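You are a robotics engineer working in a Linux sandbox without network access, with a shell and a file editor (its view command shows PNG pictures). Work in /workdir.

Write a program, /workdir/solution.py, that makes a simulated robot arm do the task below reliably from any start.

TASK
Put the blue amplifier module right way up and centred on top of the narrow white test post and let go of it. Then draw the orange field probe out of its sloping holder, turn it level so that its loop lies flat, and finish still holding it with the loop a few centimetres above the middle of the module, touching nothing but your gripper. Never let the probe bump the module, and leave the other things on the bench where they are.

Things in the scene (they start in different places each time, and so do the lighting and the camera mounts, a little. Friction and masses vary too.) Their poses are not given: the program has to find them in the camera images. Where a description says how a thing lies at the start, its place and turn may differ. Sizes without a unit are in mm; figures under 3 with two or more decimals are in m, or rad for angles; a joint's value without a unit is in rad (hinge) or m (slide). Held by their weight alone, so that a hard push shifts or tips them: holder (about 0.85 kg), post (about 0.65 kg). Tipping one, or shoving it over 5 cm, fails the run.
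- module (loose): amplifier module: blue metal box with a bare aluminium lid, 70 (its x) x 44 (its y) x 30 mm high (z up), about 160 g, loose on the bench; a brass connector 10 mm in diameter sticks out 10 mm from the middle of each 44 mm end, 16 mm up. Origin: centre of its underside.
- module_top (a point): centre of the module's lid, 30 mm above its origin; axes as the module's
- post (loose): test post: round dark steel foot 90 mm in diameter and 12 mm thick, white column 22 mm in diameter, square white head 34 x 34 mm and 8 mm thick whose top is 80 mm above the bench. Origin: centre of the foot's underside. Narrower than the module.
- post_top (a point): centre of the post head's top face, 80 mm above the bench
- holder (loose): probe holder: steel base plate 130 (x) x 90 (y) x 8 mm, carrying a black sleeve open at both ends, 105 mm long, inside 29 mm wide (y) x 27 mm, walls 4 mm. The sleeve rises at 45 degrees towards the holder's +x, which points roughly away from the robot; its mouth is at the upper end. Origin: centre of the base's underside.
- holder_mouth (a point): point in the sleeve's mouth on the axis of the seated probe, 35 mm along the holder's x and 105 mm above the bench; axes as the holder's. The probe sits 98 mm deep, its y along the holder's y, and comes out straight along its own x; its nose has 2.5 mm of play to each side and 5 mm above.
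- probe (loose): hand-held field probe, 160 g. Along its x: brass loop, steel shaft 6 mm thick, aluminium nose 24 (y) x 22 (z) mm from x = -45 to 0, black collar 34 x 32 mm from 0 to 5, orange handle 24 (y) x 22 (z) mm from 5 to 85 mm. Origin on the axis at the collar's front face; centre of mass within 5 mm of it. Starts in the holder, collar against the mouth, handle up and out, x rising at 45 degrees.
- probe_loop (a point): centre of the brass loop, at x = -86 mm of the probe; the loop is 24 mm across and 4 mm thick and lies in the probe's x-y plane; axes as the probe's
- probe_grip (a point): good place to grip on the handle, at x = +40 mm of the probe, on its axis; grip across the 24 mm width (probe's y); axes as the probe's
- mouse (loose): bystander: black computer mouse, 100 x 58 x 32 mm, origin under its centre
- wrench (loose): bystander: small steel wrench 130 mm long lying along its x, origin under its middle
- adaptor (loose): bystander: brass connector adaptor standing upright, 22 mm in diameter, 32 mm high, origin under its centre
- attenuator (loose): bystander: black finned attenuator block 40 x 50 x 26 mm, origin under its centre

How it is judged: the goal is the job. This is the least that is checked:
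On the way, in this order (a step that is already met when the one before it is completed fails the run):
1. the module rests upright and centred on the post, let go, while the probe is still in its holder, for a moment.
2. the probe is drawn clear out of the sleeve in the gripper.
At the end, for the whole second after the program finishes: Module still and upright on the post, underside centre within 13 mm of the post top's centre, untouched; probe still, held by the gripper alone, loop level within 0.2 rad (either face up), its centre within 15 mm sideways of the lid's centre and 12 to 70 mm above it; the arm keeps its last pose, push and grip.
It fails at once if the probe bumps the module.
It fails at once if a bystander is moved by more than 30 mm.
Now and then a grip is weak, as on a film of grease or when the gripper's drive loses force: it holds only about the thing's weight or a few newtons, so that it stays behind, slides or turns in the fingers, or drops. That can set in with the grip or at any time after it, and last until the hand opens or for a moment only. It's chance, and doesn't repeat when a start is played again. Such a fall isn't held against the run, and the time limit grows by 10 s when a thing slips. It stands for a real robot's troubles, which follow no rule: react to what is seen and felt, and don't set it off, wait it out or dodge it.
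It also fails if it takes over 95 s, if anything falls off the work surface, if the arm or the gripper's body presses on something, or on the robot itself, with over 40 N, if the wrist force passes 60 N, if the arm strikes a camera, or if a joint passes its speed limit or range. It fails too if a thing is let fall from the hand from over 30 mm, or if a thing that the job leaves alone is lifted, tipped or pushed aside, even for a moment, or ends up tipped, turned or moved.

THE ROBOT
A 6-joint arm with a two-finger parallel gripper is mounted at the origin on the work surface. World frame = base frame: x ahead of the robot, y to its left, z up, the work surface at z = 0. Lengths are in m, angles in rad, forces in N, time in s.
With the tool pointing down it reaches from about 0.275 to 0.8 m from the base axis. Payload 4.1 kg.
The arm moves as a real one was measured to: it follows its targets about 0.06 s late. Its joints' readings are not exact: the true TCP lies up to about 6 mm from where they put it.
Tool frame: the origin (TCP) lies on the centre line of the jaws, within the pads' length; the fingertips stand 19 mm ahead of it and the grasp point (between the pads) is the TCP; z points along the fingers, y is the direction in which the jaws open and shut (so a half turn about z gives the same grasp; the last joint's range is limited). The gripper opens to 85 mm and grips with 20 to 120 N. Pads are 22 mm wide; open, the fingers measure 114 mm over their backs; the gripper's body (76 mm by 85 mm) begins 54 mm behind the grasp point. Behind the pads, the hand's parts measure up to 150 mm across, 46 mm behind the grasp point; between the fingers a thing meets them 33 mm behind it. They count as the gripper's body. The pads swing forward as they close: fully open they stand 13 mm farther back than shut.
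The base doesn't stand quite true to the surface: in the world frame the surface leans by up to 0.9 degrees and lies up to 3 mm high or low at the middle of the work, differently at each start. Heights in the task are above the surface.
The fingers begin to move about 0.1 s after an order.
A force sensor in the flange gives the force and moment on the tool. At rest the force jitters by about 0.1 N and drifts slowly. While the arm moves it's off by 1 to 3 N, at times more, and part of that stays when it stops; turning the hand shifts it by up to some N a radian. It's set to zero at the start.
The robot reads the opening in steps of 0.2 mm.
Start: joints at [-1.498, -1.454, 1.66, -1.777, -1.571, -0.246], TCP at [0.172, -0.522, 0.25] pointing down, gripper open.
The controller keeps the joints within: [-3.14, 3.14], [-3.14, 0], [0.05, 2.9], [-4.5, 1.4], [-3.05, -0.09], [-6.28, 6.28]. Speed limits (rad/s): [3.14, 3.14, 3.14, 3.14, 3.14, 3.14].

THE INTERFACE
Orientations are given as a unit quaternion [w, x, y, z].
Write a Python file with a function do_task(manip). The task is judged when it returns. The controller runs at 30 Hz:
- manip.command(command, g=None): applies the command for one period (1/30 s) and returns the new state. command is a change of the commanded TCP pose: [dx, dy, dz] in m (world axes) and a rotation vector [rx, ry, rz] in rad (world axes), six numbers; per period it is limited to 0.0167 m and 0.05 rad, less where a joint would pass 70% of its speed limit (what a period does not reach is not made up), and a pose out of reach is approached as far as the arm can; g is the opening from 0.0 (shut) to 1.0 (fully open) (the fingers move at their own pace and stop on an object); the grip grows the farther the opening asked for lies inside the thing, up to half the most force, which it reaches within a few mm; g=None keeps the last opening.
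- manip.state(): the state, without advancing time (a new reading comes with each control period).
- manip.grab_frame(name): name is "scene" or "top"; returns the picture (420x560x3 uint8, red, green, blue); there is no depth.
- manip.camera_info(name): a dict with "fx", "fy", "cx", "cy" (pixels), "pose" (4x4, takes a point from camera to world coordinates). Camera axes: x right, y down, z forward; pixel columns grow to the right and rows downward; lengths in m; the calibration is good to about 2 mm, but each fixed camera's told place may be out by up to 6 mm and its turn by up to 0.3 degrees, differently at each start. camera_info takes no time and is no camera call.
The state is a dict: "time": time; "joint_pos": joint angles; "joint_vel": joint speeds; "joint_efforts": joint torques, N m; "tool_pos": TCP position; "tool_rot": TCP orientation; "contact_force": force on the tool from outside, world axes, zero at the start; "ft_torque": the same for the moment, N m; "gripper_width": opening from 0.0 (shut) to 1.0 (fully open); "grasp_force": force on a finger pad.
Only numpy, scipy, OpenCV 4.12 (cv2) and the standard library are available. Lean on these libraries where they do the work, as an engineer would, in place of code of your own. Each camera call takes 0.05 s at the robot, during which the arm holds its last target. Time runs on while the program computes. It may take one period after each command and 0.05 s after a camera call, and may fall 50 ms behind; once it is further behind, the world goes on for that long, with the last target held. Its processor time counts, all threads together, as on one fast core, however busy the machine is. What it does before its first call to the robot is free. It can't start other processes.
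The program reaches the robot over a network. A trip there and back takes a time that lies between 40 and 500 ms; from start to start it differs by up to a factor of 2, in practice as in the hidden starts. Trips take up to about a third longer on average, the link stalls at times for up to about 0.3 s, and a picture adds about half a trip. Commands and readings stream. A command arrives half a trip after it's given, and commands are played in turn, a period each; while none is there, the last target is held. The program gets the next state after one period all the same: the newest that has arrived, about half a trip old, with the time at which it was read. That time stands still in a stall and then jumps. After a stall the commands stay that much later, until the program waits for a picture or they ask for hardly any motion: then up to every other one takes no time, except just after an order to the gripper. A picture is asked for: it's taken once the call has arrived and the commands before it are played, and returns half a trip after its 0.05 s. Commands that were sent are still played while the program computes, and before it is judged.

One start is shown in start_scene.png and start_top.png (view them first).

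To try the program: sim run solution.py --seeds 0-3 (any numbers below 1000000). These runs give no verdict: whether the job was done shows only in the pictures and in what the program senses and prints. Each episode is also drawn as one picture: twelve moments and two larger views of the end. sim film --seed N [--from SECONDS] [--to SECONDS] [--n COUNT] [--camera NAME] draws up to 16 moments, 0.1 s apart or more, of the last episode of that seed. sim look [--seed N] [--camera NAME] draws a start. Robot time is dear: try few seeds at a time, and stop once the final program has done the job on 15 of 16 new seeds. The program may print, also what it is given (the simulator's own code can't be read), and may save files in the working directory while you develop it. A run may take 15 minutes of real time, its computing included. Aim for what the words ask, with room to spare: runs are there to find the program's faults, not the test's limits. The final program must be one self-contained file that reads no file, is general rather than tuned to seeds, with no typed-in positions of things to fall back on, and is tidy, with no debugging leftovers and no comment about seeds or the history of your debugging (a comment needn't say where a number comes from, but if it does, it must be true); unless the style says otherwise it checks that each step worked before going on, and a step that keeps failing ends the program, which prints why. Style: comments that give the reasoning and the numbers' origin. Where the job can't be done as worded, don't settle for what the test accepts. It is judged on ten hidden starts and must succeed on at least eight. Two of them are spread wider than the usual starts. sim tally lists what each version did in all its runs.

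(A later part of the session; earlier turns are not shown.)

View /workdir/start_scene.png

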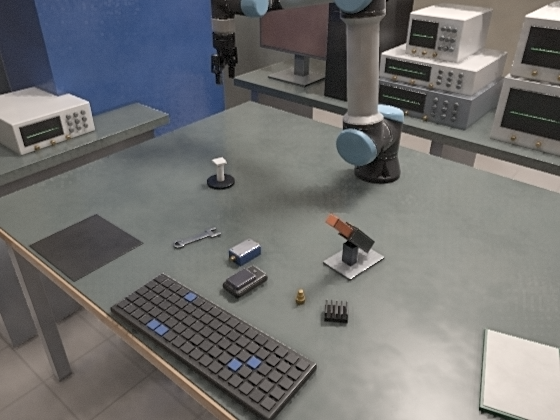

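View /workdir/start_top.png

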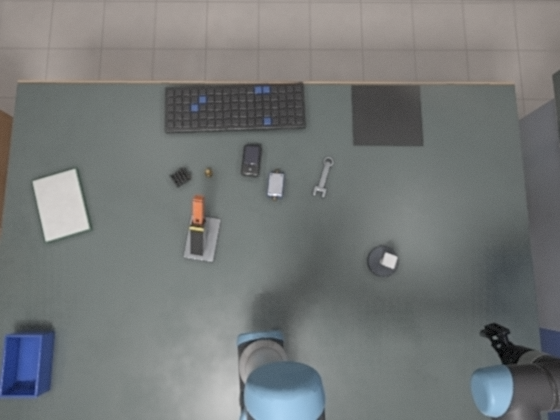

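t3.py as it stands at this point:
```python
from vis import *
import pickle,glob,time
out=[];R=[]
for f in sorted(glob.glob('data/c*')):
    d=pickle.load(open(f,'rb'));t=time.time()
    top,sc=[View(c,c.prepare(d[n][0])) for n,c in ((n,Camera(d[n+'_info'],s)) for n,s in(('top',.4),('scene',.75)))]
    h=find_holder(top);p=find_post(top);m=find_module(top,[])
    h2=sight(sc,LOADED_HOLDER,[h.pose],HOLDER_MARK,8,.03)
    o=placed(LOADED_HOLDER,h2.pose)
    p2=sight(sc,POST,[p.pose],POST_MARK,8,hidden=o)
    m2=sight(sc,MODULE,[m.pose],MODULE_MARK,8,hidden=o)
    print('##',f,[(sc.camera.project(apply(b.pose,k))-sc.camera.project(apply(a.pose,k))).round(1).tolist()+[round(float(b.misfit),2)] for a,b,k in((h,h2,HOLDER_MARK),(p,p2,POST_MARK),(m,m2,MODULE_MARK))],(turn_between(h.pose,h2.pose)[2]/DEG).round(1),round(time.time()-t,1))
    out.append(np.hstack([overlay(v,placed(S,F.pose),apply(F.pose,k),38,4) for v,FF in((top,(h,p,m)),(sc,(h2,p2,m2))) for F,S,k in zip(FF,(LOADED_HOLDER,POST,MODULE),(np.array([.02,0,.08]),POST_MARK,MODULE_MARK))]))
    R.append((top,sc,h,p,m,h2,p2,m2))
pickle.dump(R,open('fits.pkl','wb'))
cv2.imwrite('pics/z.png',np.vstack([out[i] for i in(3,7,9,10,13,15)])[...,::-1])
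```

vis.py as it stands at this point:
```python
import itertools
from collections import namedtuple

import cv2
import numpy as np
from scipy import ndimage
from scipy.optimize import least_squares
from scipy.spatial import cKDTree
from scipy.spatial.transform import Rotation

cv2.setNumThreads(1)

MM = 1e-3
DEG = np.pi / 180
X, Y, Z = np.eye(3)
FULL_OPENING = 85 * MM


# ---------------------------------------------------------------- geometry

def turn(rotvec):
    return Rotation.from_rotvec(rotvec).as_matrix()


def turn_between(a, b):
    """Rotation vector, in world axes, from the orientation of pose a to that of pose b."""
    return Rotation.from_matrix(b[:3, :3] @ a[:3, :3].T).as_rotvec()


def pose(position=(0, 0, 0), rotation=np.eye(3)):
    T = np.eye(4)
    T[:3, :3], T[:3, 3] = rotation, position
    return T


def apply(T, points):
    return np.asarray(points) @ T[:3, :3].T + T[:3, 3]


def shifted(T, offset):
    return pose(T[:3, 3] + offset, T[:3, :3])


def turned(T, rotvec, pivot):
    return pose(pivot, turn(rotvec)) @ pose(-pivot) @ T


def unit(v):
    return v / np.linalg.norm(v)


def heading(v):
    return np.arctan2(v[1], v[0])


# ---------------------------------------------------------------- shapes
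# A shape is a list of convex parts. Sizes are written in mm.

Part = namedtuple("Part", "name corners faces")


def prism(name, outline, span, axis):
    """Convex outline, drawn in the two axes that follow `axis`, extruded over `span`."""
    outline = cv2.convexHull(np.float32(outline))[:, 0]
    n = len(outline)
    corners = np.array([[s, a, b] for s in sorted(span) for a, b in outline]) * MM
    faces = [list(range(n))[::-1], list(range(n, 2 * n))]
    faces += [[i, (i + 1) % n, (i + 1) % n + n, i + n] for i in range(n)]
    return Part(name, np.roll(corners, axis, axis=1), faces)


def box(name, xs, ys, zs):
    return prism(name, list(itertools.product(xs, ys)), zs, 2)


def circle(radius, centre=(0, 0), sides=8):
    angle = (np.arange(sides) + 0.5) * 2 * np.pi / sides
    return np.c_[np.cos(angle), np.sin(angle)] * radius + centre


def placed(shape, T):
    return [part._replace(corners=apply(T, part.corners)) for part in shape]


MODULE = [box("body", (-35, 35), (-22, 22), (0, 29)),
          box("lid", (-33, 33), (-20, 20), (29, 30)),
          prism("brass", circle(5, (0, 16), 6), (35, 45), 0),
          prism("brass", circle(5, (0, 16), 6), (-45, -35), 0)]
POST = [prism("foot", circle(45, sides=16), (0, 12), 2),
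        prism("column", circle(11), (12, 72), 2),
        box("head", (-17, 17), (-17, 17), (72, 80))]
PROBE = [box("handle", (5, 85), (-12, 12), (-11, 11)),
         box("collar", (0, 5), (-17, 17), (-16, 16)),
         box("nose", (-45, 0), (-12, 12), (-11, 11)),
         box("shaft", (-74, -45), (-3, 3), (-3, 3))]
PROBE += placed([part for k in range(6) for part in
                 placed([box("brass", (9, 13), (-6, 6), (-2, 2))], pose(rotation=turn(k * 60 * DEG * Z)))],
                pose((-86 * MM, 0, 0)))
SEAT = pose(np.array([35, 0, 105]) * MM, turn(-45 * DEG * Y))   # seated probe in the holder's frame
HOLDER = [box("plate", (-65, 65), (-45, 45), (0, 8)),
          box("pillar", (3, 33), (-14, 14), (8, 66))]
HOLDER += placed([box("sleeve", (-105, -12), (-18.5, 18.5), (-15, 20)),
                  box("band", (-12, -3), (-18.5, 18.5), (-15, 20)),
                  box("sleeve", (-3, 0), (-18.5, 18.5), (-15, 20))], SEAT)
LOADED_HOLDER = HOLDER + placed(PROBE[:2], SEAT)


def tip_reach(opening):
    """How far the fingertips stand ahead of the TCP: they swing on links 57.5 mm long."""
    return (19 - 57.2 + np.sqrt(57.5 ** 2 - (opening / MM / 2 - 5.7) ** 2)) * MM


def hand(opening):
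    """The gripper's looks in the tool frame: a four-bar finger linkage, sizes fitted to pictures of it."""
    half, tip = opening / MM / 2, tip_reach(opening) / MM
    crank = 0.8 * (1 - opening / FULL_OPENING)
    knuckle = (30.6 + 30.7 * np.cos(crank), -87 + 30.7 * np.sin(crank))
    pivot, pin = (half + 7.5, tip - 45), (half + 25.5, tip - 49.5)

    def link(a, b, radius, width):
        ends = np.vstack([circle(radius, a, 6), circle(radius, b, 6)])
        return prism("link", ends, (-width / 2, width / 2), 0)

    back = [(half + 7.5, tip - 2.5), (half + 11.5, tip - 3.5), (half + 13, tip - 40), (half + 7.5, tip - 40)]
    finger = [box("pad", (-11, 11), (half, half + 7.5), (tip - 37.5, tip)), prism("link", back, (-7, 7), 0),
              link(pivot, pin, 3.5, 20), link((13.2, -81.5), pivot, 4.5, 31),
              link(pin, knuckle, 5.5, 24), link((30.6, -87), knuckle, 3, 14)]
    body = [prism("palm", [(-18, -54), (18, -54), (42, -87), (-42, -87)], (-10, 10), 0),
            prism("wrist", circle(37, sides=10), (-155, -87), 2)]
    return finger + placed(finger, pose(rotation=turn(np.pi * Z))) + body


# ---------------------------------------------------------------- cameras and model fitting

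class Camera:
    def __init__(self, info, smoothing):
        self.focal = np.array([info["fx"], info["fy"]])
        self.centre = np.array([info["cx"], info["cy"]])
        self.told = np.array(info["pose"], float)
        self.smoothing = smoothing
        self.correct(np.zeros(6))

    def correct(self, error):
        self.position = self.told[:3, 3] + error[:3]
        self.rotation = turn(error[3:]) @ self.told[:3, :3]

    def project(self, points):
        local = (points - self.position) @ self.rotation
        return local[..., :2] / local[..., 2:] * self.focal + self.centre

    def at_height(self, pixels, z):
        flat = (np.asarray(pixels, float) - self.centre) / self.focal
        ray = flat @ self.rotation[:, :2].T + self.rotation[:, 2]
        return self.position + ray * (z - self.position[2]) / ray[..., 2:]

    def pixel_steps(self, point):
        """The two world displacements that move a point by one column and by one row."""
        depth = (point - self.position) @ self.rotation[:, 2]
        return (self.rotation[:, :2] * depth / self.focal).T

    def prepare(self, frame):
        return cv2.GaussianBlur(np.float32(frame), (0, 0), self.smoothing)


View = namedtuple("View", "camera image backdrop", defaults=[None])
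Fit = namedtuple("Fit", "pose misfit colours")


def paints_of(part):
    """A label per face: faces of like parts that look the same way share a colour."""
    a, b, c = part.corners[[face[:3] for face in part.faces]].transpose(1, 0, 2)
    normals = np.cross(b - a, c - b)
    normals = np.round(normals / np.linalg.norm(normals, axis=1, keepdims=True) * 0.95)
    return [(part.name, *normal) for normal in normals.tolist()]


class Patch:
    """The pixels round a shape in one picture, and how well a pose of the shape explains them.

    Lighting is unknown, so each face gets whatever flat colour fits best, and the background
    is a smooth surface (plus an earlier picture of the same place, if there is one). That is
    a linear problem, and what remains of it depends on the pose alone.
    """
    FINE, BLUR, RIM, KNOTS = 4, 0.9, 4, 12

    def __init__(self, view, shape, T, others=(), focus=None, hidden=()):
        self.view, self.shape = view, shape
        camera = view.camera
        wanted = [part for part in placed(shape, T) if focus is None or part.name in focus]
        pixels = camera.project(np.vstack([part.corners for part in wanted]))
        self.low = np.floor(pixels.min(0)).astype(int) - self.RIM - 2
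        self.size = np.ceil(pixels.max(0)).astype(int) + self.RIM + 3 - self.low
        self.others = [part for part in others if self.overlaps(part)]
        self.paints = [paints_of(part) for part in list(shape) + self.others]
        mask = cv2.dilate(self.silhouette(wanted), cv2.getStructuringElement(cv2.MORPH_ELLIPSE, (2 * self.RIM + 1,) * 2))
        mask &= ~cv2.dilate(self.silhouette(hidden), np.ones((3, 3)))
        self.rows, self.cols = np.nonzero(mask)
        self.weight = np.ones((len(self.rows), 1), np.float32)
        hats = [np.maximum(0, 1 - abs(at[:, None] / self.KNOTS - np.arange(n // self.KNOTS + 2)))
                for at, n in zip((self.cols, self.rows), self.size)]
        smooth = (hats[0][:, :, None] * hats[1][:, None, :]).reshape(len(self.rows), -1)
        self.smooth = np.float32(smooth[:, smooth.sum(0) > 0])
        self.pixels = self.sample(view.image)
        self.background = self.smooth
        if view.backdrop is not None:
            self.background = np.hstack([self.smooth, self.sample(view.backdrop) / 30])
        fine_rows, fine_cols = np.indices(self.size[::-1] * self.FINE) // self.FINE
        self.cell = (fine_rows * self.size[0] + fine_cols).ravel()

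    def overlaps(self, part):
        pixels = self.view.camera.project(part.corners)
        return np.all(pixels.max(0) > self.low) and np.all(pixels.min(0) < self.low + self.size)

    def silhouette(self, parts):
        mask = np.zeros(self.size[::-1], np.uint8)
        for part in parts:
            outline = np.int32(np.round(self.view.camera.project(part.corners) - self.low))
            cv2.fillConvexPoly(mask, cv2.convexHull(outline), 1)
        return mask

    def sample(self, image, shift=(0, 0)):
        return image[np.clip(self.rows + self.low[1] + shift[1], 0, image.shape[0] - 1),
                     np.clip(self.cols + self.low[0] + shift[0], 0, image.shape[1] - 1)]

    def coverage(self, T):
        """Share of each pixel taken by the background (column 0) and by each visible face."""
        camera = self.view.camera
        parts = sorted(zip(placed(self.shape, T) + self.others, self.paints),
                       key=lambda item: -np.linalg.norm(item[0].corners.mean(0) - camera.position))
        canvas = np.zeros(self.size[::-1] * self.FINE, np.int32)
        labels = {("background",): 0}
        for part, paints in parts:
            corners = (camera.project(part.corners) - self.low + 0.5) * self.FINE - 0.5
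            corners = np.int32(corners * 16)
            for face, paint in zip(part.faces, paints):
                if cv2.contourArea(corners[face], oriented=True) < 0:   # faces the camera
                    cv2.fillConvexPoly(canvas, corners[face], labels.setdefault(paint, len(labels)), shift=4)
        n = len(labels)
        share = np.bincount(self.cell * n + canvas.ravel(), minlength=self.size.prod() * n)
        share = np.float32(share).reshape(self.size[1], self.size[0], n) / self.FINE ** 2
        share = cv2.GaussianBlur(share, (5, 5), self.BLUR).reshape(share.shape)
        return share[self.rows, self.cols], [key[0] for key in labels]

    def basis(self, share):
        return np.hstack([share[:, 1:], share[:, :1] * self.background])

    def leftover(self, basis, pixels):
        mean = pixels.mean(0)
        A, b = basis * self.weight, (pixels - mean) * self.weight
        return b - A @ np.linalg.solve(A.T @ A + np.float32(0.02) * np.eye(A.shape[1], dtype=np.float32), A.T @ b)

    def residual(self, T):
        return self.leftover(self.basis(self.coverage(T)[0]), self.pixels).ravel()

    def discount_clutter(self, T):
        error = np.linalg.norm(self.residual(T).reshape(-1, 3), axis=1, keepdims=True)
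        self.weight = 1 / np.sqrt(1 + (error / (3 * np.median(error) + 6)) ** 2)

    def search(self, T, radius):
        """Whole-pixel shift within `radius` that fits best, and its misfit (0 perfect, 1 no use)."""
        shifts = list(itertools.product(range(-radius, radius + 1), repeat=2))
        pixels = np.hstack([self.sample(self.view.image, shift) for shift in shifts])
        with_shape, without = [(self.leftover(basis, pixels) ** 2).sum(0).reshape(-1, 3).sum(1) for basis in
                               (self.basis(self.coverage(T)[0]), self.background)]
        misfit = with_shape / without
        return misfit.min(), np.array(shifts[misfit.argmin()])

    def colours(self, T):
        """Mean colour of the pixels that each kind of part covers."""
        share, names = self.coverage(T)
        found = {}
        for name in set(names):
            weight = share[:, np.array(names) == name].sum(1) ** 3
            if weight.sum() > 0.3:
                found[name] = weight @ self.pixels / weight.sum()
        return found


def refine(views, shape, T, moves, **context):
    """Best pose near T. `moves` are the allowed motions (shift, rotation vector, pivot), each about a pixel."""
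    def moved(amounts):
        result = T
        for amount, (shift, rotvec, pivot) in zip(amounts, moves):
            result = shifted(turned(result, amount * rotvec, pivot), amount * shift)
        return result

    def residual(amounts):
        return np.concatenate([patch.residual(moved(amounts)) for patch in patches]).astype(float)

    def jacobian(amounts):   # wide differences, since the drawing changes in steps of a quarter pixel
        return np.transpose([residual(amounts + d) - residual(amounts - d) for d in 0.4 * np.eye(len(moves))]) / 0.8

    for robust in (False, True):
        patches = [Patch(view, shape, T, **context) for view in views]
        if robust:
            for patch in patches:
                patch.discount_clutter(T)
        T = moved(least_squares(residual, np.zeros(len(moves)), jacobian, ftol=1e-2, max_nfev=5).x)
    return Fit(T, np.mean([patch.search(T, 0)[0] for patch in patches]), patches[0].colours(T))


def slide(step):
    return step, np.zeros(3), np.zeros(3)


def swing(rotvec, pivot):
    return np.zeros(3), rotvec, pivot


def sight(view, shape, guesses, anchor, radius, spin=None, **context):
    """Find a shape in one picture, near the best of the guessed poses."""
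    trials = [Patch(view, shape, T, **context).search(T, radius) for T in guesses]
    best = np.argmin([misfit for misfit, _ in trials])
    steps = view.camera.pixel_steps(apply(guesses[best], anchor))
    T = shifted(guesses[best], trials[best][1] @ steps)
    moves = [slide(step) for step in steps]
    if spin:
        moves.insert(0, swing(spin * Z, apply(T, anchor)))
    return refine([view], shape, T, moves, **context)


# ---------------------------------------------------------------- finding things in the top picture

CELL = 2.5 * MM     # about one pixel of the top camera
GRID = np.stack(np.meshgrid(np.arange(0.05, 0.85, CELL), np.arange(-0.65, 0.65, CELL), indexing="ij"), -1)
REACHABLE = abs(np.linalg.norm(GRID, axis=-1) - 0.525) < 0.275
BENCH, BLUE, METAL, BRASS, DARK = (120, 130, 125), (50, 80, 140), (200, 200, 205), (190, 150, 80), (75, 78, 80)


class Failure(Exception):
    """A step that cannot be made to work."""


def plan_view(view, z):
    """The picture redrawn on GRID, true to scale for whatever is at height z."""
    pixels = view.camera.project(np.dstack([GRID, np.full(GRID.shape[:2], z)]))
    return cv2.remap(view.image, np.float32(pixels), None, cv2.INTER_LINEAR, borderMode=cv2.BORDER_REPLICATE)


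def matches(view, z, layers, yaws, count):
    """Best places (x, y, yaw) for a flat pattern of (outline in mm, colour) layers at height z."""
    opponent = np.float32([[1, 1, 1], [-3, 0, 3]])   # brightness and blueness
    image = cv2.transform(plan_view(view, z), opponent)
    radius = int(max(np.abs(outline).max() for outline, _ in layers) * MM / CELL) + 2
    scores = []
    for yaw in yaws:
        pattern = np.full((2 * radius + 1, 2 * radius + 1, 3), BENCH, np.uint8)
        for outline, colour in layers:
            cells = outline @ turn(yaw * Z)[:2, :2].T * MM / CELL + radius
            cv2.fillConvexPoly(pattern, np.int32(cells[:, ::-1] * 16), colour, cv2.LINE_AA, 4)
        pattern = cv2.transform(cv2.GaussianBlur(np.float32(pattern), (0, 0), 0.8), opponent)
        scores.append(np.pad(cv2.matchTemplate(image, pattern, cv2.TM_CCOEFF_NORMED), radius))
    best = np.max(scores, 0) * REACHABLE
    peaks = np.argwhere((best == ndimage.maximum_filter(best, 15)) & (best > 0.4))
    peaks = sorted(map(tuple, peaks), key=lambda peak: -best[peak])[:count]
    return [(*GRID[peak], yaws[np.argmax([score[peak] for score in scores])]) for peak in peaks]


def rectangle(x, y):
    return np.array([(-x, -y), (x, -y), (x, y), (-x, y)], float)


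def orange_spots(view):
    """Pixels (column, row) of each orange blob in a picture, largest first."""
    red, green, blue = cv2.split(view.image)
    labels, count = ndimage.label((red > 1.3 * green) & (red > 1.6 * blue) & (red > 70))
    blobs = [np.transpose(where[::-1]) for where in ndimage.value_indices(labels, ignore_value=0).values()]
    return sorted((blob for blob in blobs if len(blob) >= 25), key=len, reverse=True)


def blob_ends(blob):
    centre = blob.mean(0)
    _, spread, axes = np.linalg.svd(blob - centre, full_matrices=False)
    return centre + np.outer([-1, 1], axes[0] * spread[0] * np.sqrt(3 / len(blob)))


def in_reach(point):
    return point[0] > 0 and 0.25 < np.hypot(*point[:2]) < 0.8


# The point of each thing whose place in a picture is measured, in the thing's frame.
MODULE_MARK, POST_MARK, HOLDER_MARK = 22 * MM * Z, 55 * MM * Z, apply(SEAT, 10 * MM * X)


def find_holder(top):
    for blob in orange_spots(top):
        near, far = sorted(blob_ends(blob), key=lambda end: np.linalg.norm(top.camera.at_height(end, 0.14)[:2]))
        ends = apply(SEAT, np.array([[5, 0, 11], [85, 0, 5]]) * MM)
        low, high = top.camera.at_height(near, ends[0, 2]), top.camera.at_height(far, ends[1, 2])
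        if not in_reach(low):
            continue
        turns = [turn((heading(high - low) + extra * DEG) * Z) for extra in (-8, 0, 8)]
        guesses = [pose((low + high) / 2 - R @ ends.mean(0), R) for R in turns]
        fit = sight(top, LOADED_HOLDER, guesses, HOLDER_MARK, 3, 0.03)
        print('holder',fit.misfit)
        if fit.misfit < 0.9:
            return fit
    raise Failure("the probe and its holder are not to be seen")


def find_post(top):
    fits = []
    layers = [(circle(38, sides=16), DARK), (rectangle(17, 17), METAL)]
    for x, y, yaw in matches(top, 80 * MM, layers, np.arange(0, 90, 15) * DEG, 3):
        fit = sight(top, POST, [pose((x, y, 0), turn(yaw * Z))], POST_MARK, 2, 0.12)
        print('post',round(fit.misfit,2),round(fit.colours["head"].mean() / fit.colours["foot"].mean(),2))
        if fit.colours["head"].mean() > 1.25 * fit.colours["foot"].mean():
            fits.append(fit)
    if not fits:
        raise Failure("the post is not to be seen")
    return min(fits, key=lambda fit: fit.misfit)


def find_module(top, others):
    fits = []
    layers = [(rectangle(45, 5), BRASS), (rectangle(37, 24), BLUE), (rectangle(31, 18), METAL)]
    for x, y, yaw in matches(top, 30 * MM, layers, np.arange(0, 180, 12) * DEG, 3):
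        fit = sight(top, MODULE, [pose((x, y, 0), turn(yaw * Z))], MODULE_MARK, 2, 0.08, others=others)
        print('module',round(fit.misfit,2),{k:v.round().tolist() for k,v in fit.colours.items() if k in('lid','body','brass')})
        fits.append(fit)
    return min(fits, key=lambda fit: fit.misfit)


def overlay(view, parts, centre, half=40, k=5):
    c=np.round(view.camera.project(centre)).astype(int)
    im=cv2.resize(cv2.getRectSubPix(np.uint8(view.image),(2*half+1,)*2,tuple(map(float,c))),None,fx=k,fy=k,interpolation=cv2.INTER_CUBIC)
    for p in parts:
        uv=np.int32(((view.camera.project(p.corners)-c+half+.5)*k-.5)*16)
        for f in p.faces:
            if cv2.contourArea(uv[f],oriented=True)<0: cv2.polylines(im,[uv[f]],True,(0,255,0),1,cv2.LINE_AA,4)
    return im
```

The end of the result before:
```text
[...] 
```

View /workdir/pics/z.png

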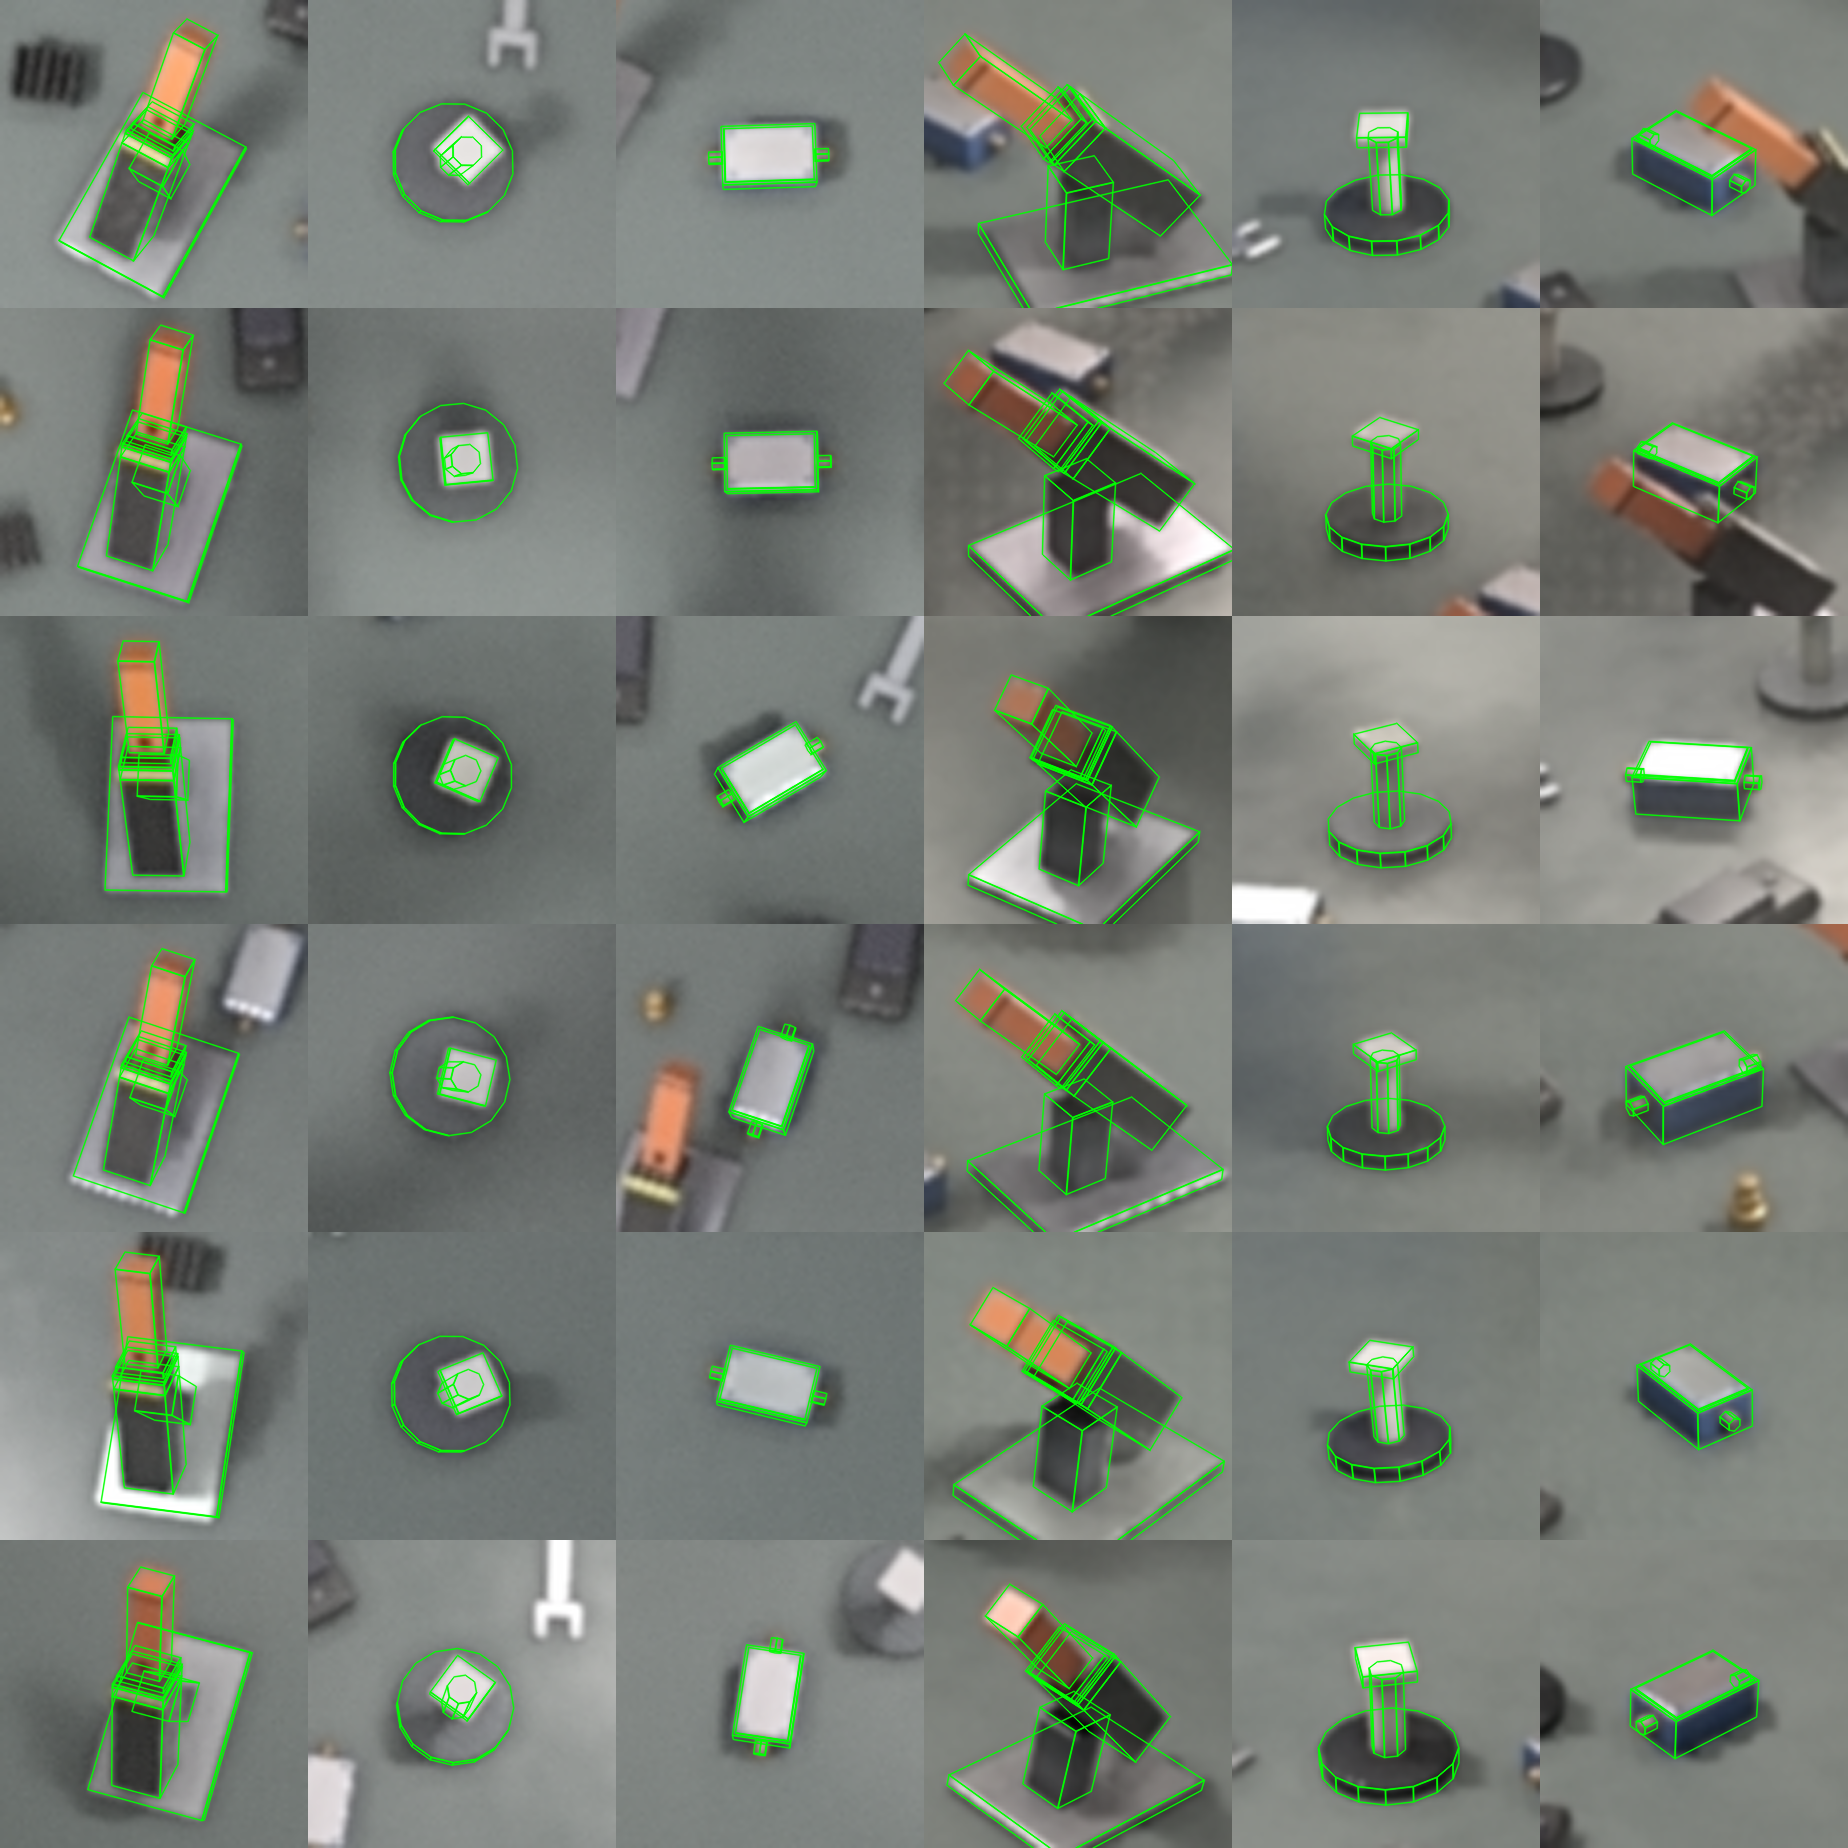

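```bash
cd /workdir; cat > t4.py <<'E'
from vis import *
import pickle,time
R=pickle.load(open('fits.pkl','rb'))
out=[]
for i in (0,1,5,8,17,23):
    top,sc,h,p,m,h2,p2,m2=R[i];r=[]
    for v,f in((top,h),(sc,h2)):
        pa=Patch(v,LOADED_HOLDER,f.pose);res=pa.residual(f.pose).reshape(-1,3)
        for val in(pa.pixels,pa.pixels-res,128+2*res):
            im=np.zeros((85,75,3));im[np.minimum(pa.rows,84),np.minimum(pa.cols,74)]=val;r.append(cv2.resize(np.uint8(im.clip(0,255)),None,fx=4,fy=4,interpolation=0))
    out.append(np.hstack(r))
cv2.imwrite('pics/z.png',np.vstack(out)[...,::-1])
im=np.random.rand(320,520).astype('f');t=time.time();cv2.matchTemplate(im,im[:41,:41].copy(),cv2.TM_CCOEFF_NORMED);print(time.time()-t)
t=time.time();cv2.matchTemplate(im,im[:41,:41].copy(),cv2.TM_CCOEFF_NORMED);print(time.time()-t)
E
OMP_NUM_THREADS=1 python3 t4.py
```

View /workdir/pics/z.png

```text
0.012590169906616211
0.008669853210449219
```

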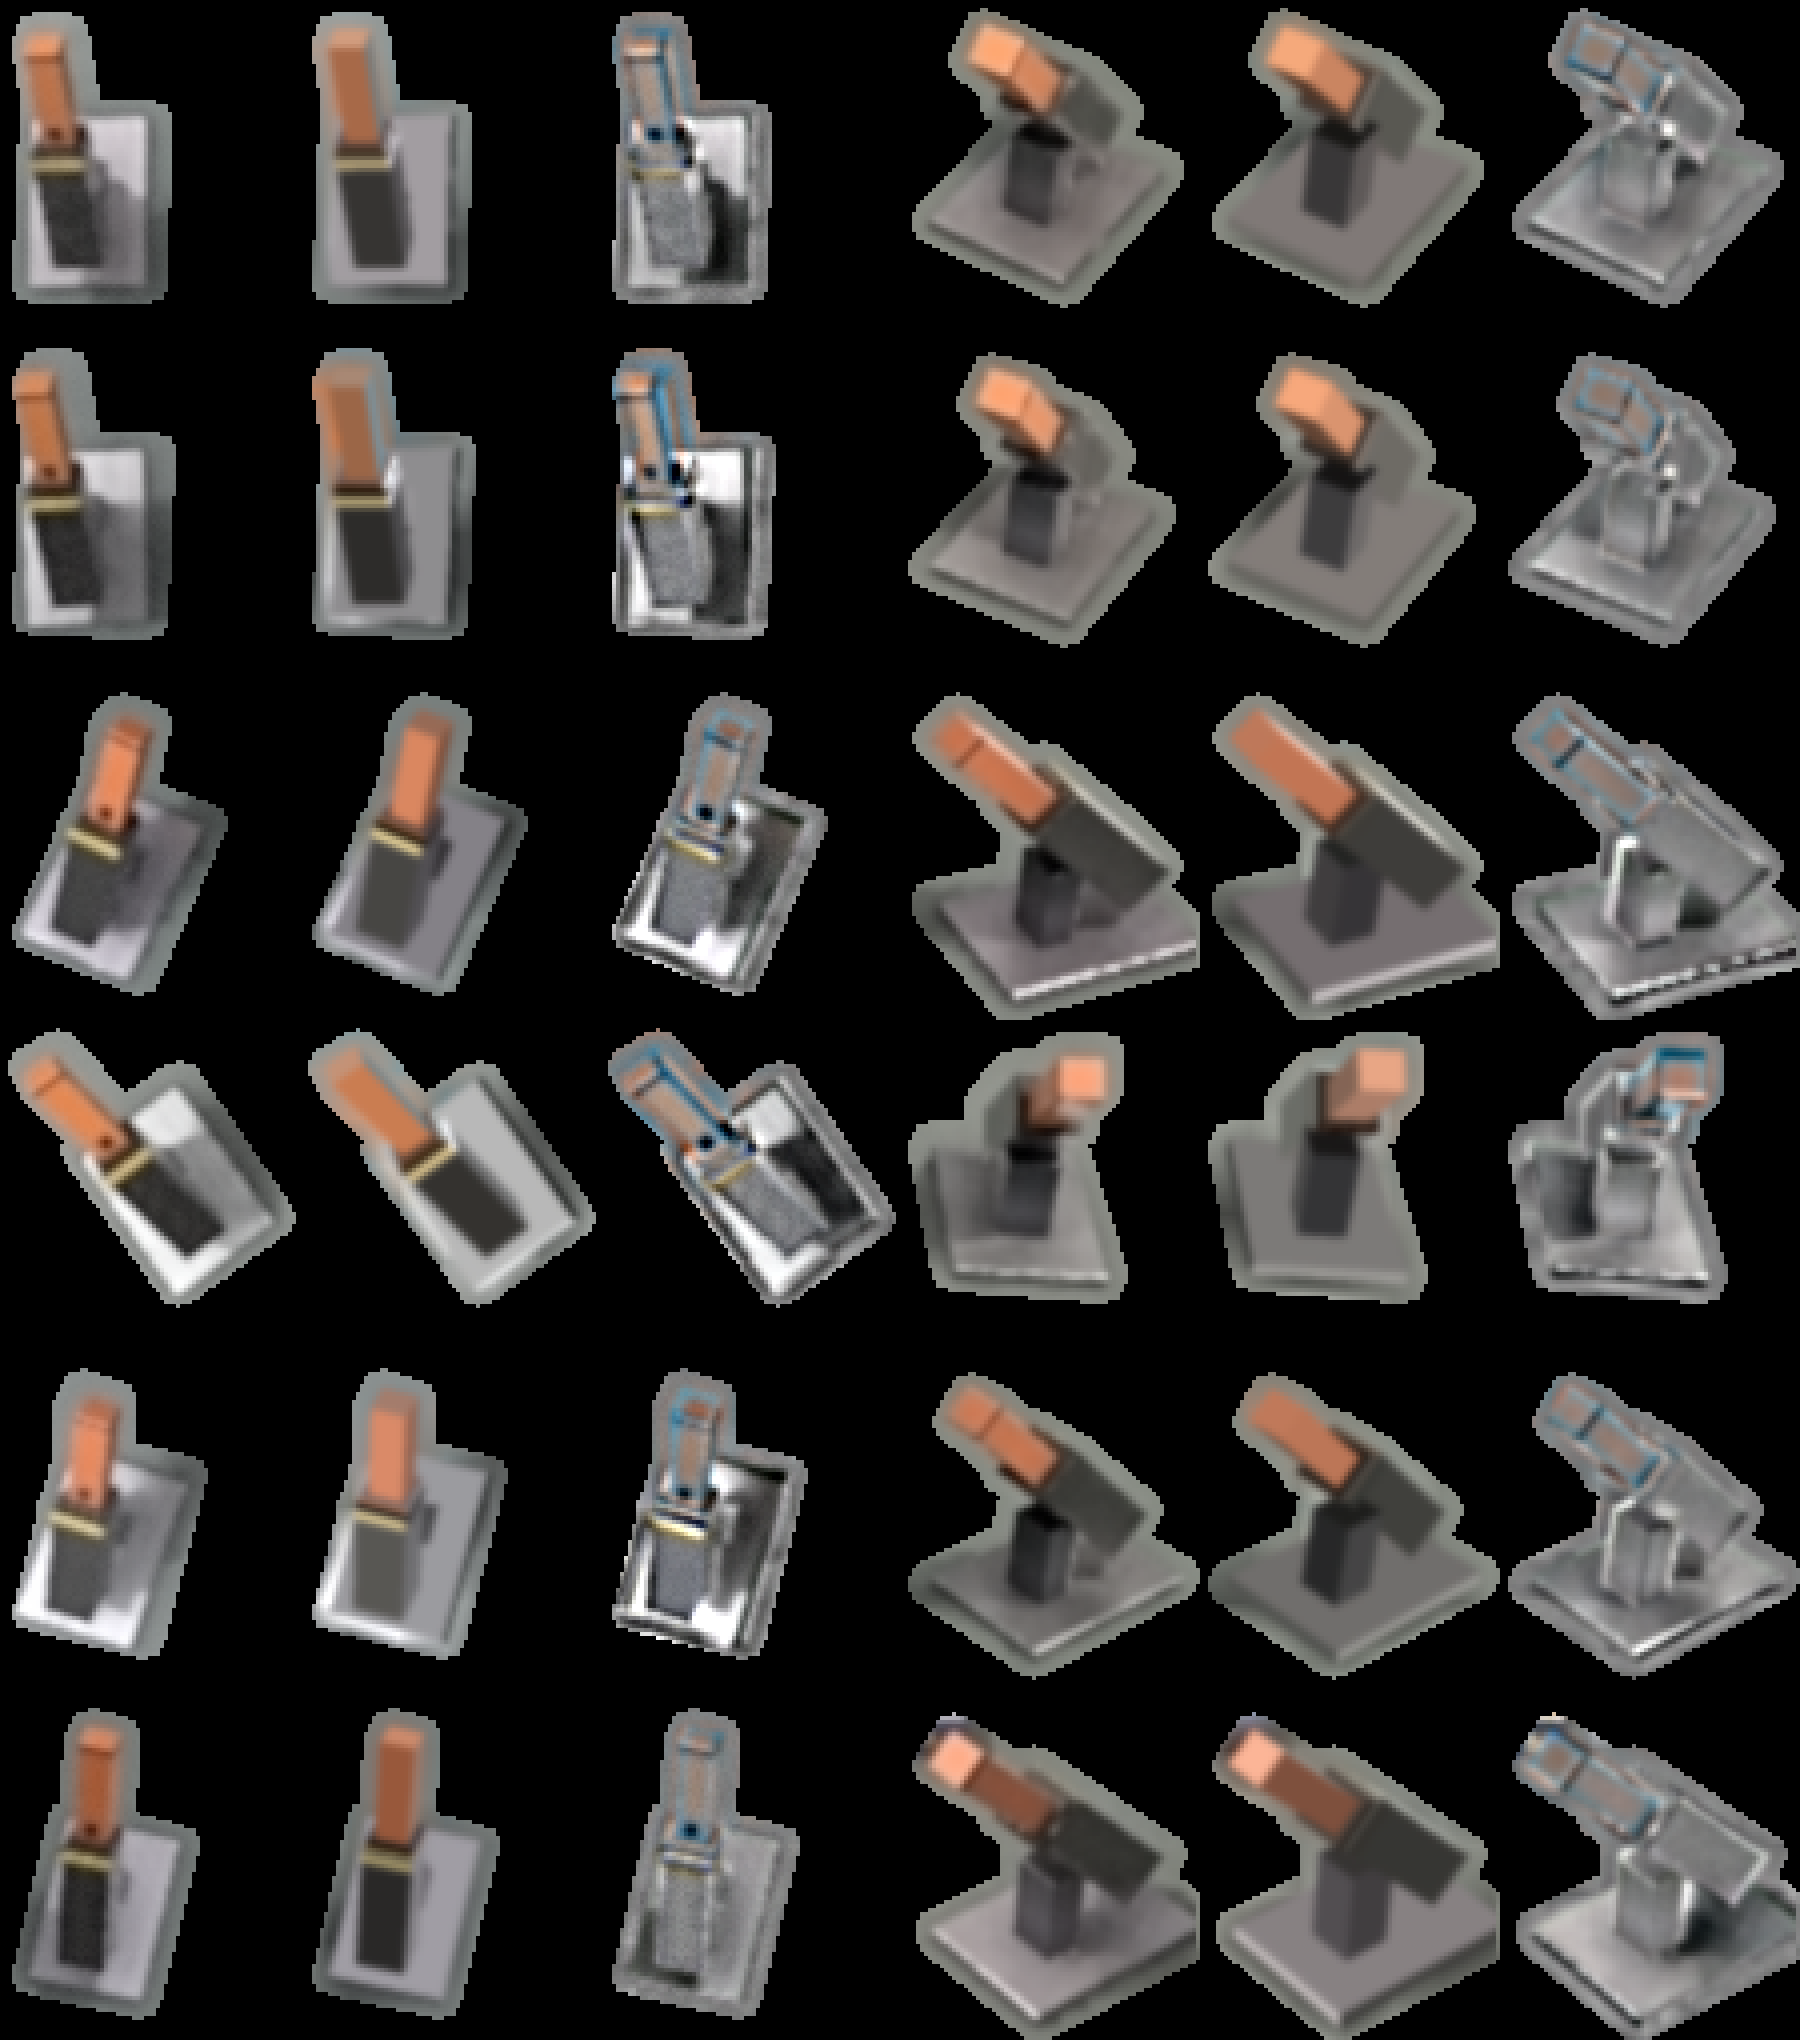

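```bash
cd /workdir; python3 - <<'E'
s=open('vis.py').read()
a=s.index('    def basis(self');b=s.index('    def discount_clutter')
s=s[:a]+'''    def basis(self, T):
        """Columns whose mix explains the pixels, and a ridge penalty for each.

        A face's colour is its part's colour plus a penalised difference, so that a sliver of a
        face cannot pass itself off as background. The holder's plate lies partly in shadow and
        gets smooth shading like the background.
        """
        share, names = self.coverage(T)
        whole = {name: share[:, names == name].sum(1, keepdims=True) for name in set(names[1:])}
        free = [share[:, :1] * self.background, *whole.values()]
        if "plate" in whole:
            free.append(whole["plate"] * self.smooth)
        basis = np.hstack([share[:, 1:], *free])
        return basis, np.where(np.arange(basis.shape[1]) < len(names) - 1, 0.5, 0.02)

    def leftover(self, pixels, basis, ridge):
        A, b = basis * self.weight, (pixels - pixels.mean(0)) * self.weight
        return b - A @ np.linalg.solve(A.T @ A + np.diag(np.float32(ridge)), A.T @ b)

    def residual(self, T):
        return self.leftover(self.pixels, *self.basis(T)).ravel()

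'''+s[b:]
s=s.replace('''        with_shape, without = [(self.leftover(basis, pixels) ** 2).sum(0).reshape(-1, 3).sum(1) for basis in
                               (self.basis(self.coverage(T)[0]), self.background)]
''','''        bare = self.background, np.full(self.background.shape[1], 0.02)
        with_shape, without = [(self.leftover(pixels, *basis) ** 2).sum(0).reshape(-1, 3).sum(1)
                               for basis in (self.basis(T), bare)]
''').replace("[key[0] for key in labels]","np.array([key[0] for key in labels])").replace("np.array(names) == name","names == name")
s=s.replace('''def matches(view, z, layers, yaws, count):''','''def matches(view, z, layers, yaws, count, channel=(1, 1, 1)):''').replace("    opponent = np.float32([[1, 1, 1], [-3, 0, 3]])   # brightness and blueness\n","    channel = np.float32([channel])\n").replace("opponent","channel")
open('vis.py','w').write(s)
E
cat > t5.py <<'E'
from vis import *
import pickle
R=pickle.load(open('fits.pkl','rb'))
P=dict(p0=3,p1=33,pw=14,ph=66,b0=-12,b1=-3,bw=18.5,bh=21,s0=-105,sz0=-15,sz1=20,dx=0,dz=0,pit=0,hw=12,hh=11,hl=85)
def H(p):
    globals().update(p)
    h=[box("plate", (-65, 65), (-45, 45), (0, 8)),box("pillar", (p0,p1), (-pw,pw), (8, ph))]
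    h+=placed([box("sleeve", (s0,0), (-18.5, 18.5), (sz0,sz1)),box("band", (b0,b1), (-bw,bw), (sz1,bh))], SEAT)
    return h+placed([box("handle", (5, hl), (-hw, hw), (-hh, hh)),PROBE[1]],SEAT@pose((dx*MM,0,dz*MM),turn(pit*DEG*Y)))
V=[(r[0],r[2].pose) for r in R[::2]]+[(r[1],r[5].pose) for r in R[::2]]
for rnd in range(5):
    F=[sight(v,H(P),[T],HOLDER_MARK,2,.03) for v,T in V]
    print(np.round([f.misfit for f in F],2),np.round([turn_between(a.pose,b.pose)[2]/DEG for a,b in zip(F[:12],F[12:])],1),flush=True)
    PP=[Patch(v,H(P),f.pose) for f,(v,T) in zip(F,V)]
    for pa,f in zip(PP,F): pa.discount_clutter(f.pose)
    def cost(p):
        c=0;h=H(p)
        for pa,f in zip(PP,F):
            pa.shape=h;c+=np.log((pa.residual(f.pose)**2).sum())
        return c
    c0=cost(P)
    for k in P:
        st=(2 if k in('p0','p1','ph','b0','b1') else .5 if k in('pit','hw','hh','dz','bh') else 1)*(1 if rnd<3 else .5)
        for sg in(1,-1):
            q=dict(P);q[k]+=sg*st;c=cost(q)
            if c<c0-.02: P,c0=q,c;break
    print(P)
E
time OMP_NUM_THREADS=1 python3 t5.py
```

```text
[0.1  0.07 0.08 0.07 0.06 0.08 0.05 0.06 0.08 0.05 0.07 0.07 0.18 0.08
 0.16 0.07 0.28 0.18 0.12 0.11 0.14 0.08 0.06 0.13] [-0.6  0.8 -1.4  0.3 -0.2  0.3  0.3  0.4 -0.3 -1.2 -1.3 -0.6]
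{'p0': 5, 'p1': 31, 'pw': 14, 'ph': 64, 'b0': -10, 'b1': -3, 'bw': 18.5, 'bh': 21.5, 's0': -104, 'sz0': -14, 'sz1': 20, 'dx': 0, 'dz': 0, 'pit': 0, 'hw': 11.5, 'hh': 10.5, 'hl': 84}
[0.07 0.07 0.07 0.07 0.06 0.07 0.05 0.06 0.07 0.05 0.06 0.06 0.18 0.08
 0.14 0.05 0.25 0.2  0.12 0.1  0.11 0.07 0.04 0.1 ] [-0.5  0.7 -1.7 -0.4 -0.2 -0.7  0.2  0.6 -0.3 -2.1 -1.5 -0.7]
{'p0': 5, 'p1': 31, 'pw': 14, 'ph': 62, 'b0': -10, 'b1': -3, 'bw': 18.5, 'bh': 21.5, 's0': -104, 'sz0': -13, 'sz1': 20, 'dx': 0, 'dz': 0, 'pit': 0, 'hw': 11.5, 'hh': 10.5, 'hl': 84}
[0.07 0.07 0.07 0.07 0.06 0.07 0.05 0.06 0.07 0.05 0.06 0.06 0.18 0.08
 0.14 0.05 0.24 0.2  0.12 0.09 0.1  0.07 0.04 0.1 ] [-0.5  0.8 -1.7 -0.4  0.  -0.1  0.4  0.6 -0.3 -2.3 -1.5 -0.7]
{'p0': 5, 'p1': 31, 'pw': 14, 'ph': 62, 'b0': -10, 'b1': -3, 'bw': 18.5, 'bh': 21.5, 's0': -104, 'sz0': -13, 'sz1': 20, 'dx': 0, 'dz': 0, 'pit': 0, 'hw': 11.5, 'hh': 10.5, 'hl': 84}
[0.07 0.07 0.07 0.07 0.06 0.07 0.05 0.06 0.07 0.05 0.06 0.06 0.18 0.08
 0.14 0.05 0.24 0.2  0.12 0.09 0.1  0.07 0.04 0.1 ] [-0.5  0.8 -1.7 -0.4  0.  -0.1  0.4  0.6 -0.3 -2.3 -1.5 -0.7]
{'p0': 5, 'p1': 30.0, 'pw': 14.5, 'ph': 61.0, 'b0': -10, 'b1': -2.0, 'bw': 18.5, 'bh': 21.5, 's0': -104, 'sz0': -13, 'sz1': 19.5, 'dx': 0, 'dz': 0, 'pit': 0, 'hw': 11.5, 'hh': 10.5, 'hl': 84}
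[0.07 0.06 0.07 0.07 0.06 0.07 0.05 0.06 0.07 0.05 0.06 0.06 0.17 0.08
 0.14 0.05 0.24 0.19 0.11 0.09 0.1  0.07 0.04 0.1 ] [-0.   0.7 -1.6 -0.3 -0.1 -0.1  0.4  0.6 -0.3 -1.9 -1.4 -0.9]
{'p0': 5, 'p1': 30.0, 'pw': 14.5, 'ph': 61.0, 'b0': -10, 'b1': -2.0, 'bw': 18.5, 'bh': 21.5, 's0': -104, 'sz0': -13, 'sz1': 19.5, 'dx': 0, 'dz': 0, 'pit': 0, 'hw': 11.5, 'hh': 10.5, 'hl': 84}

real	1m8.219s
user	1m7.348s
sys	0m0.829s
```

```bash
cd /workdir; python3 - <<'E'
s=open('vis.py').read()
a=s.index('HOLDER = [box("plate"');b=s.index('LOADED_HOLDER =')
s=s[:a]+'''# The pillar under the sleeve and the yellow band on it are sized from pictures.
HOLDER = [box("plate", (-65, 65), (-45, 45), (0, 8)),
          box("pillar", (5, 31), (-14, 14), (8, 62))]
HOLDER += placed([box("sleeve", (-105, 0), (-18.5, 18.5), (-14, 20)),
                  box("band", (-10, -2), (-18.5, 18.5), (20, 21.5))], SEAT)
'''+s[b:]
open('vis.py','w').write(s)
E
cat > t6.py <<'E'
from vis import *
import pickle,glob
def ik(T):
    axis=T[:3,2]; w=T[:3,3]-.2546*axis
    pan=heading(w)-np.arcsin(.1333/np.hypot(*w[:2]))
    out,left=turn(pan*Z).T[:2]
    n=unit(np.cross(axis,left)); w1=w-.0997*n
    r,h=w1@out,w1[2]-.1625
    el=np.arccos((r*r+h*h-.425**2-.3922**2)/(2*.425*.3922))
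    sh=-np.arctan2(h,r)-np.arctan2(.3922*np.sin(el),.425+.3922*np.cos(el))
    return np.array([pan,sh,el,-np.pi/2-np.arctan2(n[2],n@out)-sh-el,-np.arccos(axis@left),np.arctan2(-n@T[:3,1],n@T[:3,0])])
d=pickle.load(open(sorted(glob.glob('d2/*'))[0],'rb'))
for s in d['shots']:
    st=s['state'];T=pose(st['tool_pos'],Rotation.from_quat(st['tool_rot'],scalar_first=True).as_matrix())
    print(ik(T).round(3),st['joint_pos'].round(3))
L=d['log']
print([(round(s['time'],2),round(s['gripper_width']*85,1),round(s['grasp_force'],1)) for p,s in L if 6.8<s['time']<8.6])
print(np.array([np.r_[s['time'],s['contact_force']] for p,s in L if 9<s['time']<12.7][::5]).round(1))
E
python3 t6.py;  OMP_NUM_THREADS=1 python3 t3.py | grep '##'
```

```text
[-1.497 -1.453  1.658 -1.775 -1.571 -0.245] [-1.498 -1.454  1.66  -1.777 -1.571 -0.246]
[-0.926 -1.707  2.495 -3.164 -0.806  2.555] [-0.928 -1.706  2.497 -3.167 -0.805  2.553]
[-0.926 -1.707  2.495 -3.164 -0.806  2.555] [-0.928 -1.706  2.497 -3.167 -0.805  2.553]
[-0.926 -1.707  2.495 -3.164 -0.806  2.555] [-0.928 -1.706  2.497 -3.167 -0.805  2.553]
[ 0.198 -1.663  2.275 -2.959 -1.71  -3.001] [ 0.195 -1.662  2.277 -2.962 -1.709  3.281]
[ 0.23  -1.487  2.434 -3.642 -1.779 -3.043] [ 0.228 -1.484  2.435 -3.646 -1.777  3.239]
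[-0.572 -1.222  2.661 -4.477 -1.002  3.086] [-0.575 -1.217  2.662 -4.483 -0.999  3.085]
[(6.83, 50.9, 0.0), (6.85, 50.9, 0.0), (6.88, 50.9, 0.0), (7.97, 50.9, 0.0), (8.01, 50.9, 0.0), (8.04, 50.9, 0.0), (8.09, 50.9, 0.0), (8.12, 50.9, 0.0), (8.16, 50.9, 0.0), (8.19, 50.9, 0.0), (8.22, 50.9, 0.0), (8.26, 50.9, 0.0), (8.29, 50.9, 0.0), (8.32, 50.9, 0.0), (8.36, 50.9, 0.0), (8.39, 48.5, 0.0), (8.43, 44.0, 0.0), (8.45, 40.2, 0.0), (8.48, 35.4, 0.0), (8.52, 30.3, 0.0), (8.54, 26.6, 0.0), (8.57, 21.6, 0.0)]
[[ 9.1 -7.9  2.3 -5.5]
 [ 9.2 -7.7  2.4 -5.5]
 [10.4 -7.7  2.5 -5.4]
 [10.6 -7.7  2.5 -5.4]
 [10.8 -7.9  1.7 -5.6]
 [10.9 -7.4  1.4 -4.7]
 [11.1 -7.3  1.  -4.6]
 [11.3 -7.6  2.3 -4.6]
 [11.5 -7.3  1.5 -4.9]
 [11.6 -9.1  2.1 -4.8]
 [11.8 -7.   1.7 -3.7]
 [11.9 -7.2  2.  -3.6]
 [12.1 -7.3  3.5 -4.5]
 [12.3 -7.7  2.7 -3.4]
 [12.4 -7.9  1.7 -3.6]
 [12.6 -7.9  2.1 -3.5]]
## data/c00_1059.pkl [[1.4, 1.2, 0.18], [1.0, 1.8, 0.06], [0.9, 2.3, 0.14]] -1.2 2.3
## data/c01_1060.pkl [[2.9, -0.6, 0.12], [3.5, 2.0, 0.06], [2.8, 0.6, 0.05]] -1.1 1.9
## data/c02_1055.pkl [[-4.7, 2.1, 0.09], [-3.6, 1.8, 0.07], [-4.4, 2.2, 0.1]] 1.2 1.7
## data/c03_1058.pkl [[2.0, -5.5, 0.17], [2.6, -2.6, 0.07], [2.3, -3.8, 0.12]] 2.4 1.9
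## data/c04_1723.pkl [[2.7, -2.7, 0.15], [2.5, 0.4, 0.04], [3.0, -1.0, 0.12]] -1.4 1.9
## data/c05_1720.pkl [[-1.4, -2.4, 0.16], [-2.0, 0.0, 0.05], [-2.4, 0.0, 0.13]] 1.3 2.2
## data/c06_1721.pkl [[-1.0, 0.4, 0.06], [-1.1, 0.6, 0.07], [-1.1, 0.5, 0.02]] -0.0 1.6
## data/c07_1719.pkl [[0.4, -1.5, 0.05], [-0.6, -1.6, 0.11], [-0.0, -2.0, 0.04]] 0.6 1.6
## data/c08_2362.pkl [[2.7, -2.0, 0.27], [2.6, -0.0, 0.05], [1.6, -0.1, 0.17]] 0.3 1.4
## data/c09_2359.pkl [[0.1, 1.8, 0.05], [0.2, 1.3, 0.06], [-0.3, 1.1, 0.03]] 0.1 1.7
## data/c10_2365.pkl [[1.0, 0.0, 0.2], [1.2, 0.8, 0.06], [1.4, 1.7, 0.07]] -0.0 1.6
## data/c11_2368.pkl [[-2.4, 1.9, 0.05], [-2.1, 0.7, 0.09], [-2.1, 1.0, 0.02]] -0.1 1.8
## data/c12_2957.pkl [[-1.0, 2.3, 0.12], [-0.2, 0.3, 0.12], [-0.1, 0.8, 0.06]] 0.3 1.7
## data/c13_3002.pkl [[1.1, -2.7, 0.11], [1.9, -0.9, 0.06], [1.3, -1.1, 0.05]] 0.1 1.9
## data/c14_3005.pkl [[-1.6, 1.5, 0.09], [-0.2, 1.8, 0.05], [-0.4, 1.2, 0.08]] -0.3 1.8
## data/c15_3008.pkl [[-0.2, 0.0, 0.15], [1.1, 2.7, 0.09], [0.1, 2.3, 0.09]] -0.4 1.8
## data/c16_3514.pkl [[3.0, 4.0, 0.11], [2.1, 2.6, 0.26], [2.1, 3.8, 0.09]] -0.2 1.9
## data/c17_3642.pkl [[-4.1, -0.2, 0.14], [-4.5, 2.0, 0.05], [-4.8, 1.2, 0.05]] 1.1 1.7
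## data/c18_3645.pkl [[1.0, 1.3, 0.06], [1.1, 2.3, 0.09], [1.2, 1.1, 0.12]] -1.0 2.1
## data/c19_3649.pkl [[0.7, -3.0, 0.19], [0.5, -0.8, 0.11], [0.5, -1.5, 0.05]] -0.7 1.7
## data/c20_4034.pkl [[0.6, 1.1, 0.05], [2.1, -1.0, 0.07], [1.0, 0.2, 0.04]] -1.1 2.1
## data/c21_4287.pkl [[3.6, 1.8, 0.17], [3.2, 0.3, 0.04], [2.9, 0.7, 0.18]] -0.6 1.5
## data/c22_4283.pkl [[-1.6, -3.8, 0.11], [0.9, -3.0, 0.07], [-0.2, -2.4, 0.18]] -0.4 1.7
## data/c23_4334.pkl [[4.9, 0.1, 0.14], [4.3, -0.2, 0.08], [4.2, 0.5, 0.06]] -0.0 1.6
```

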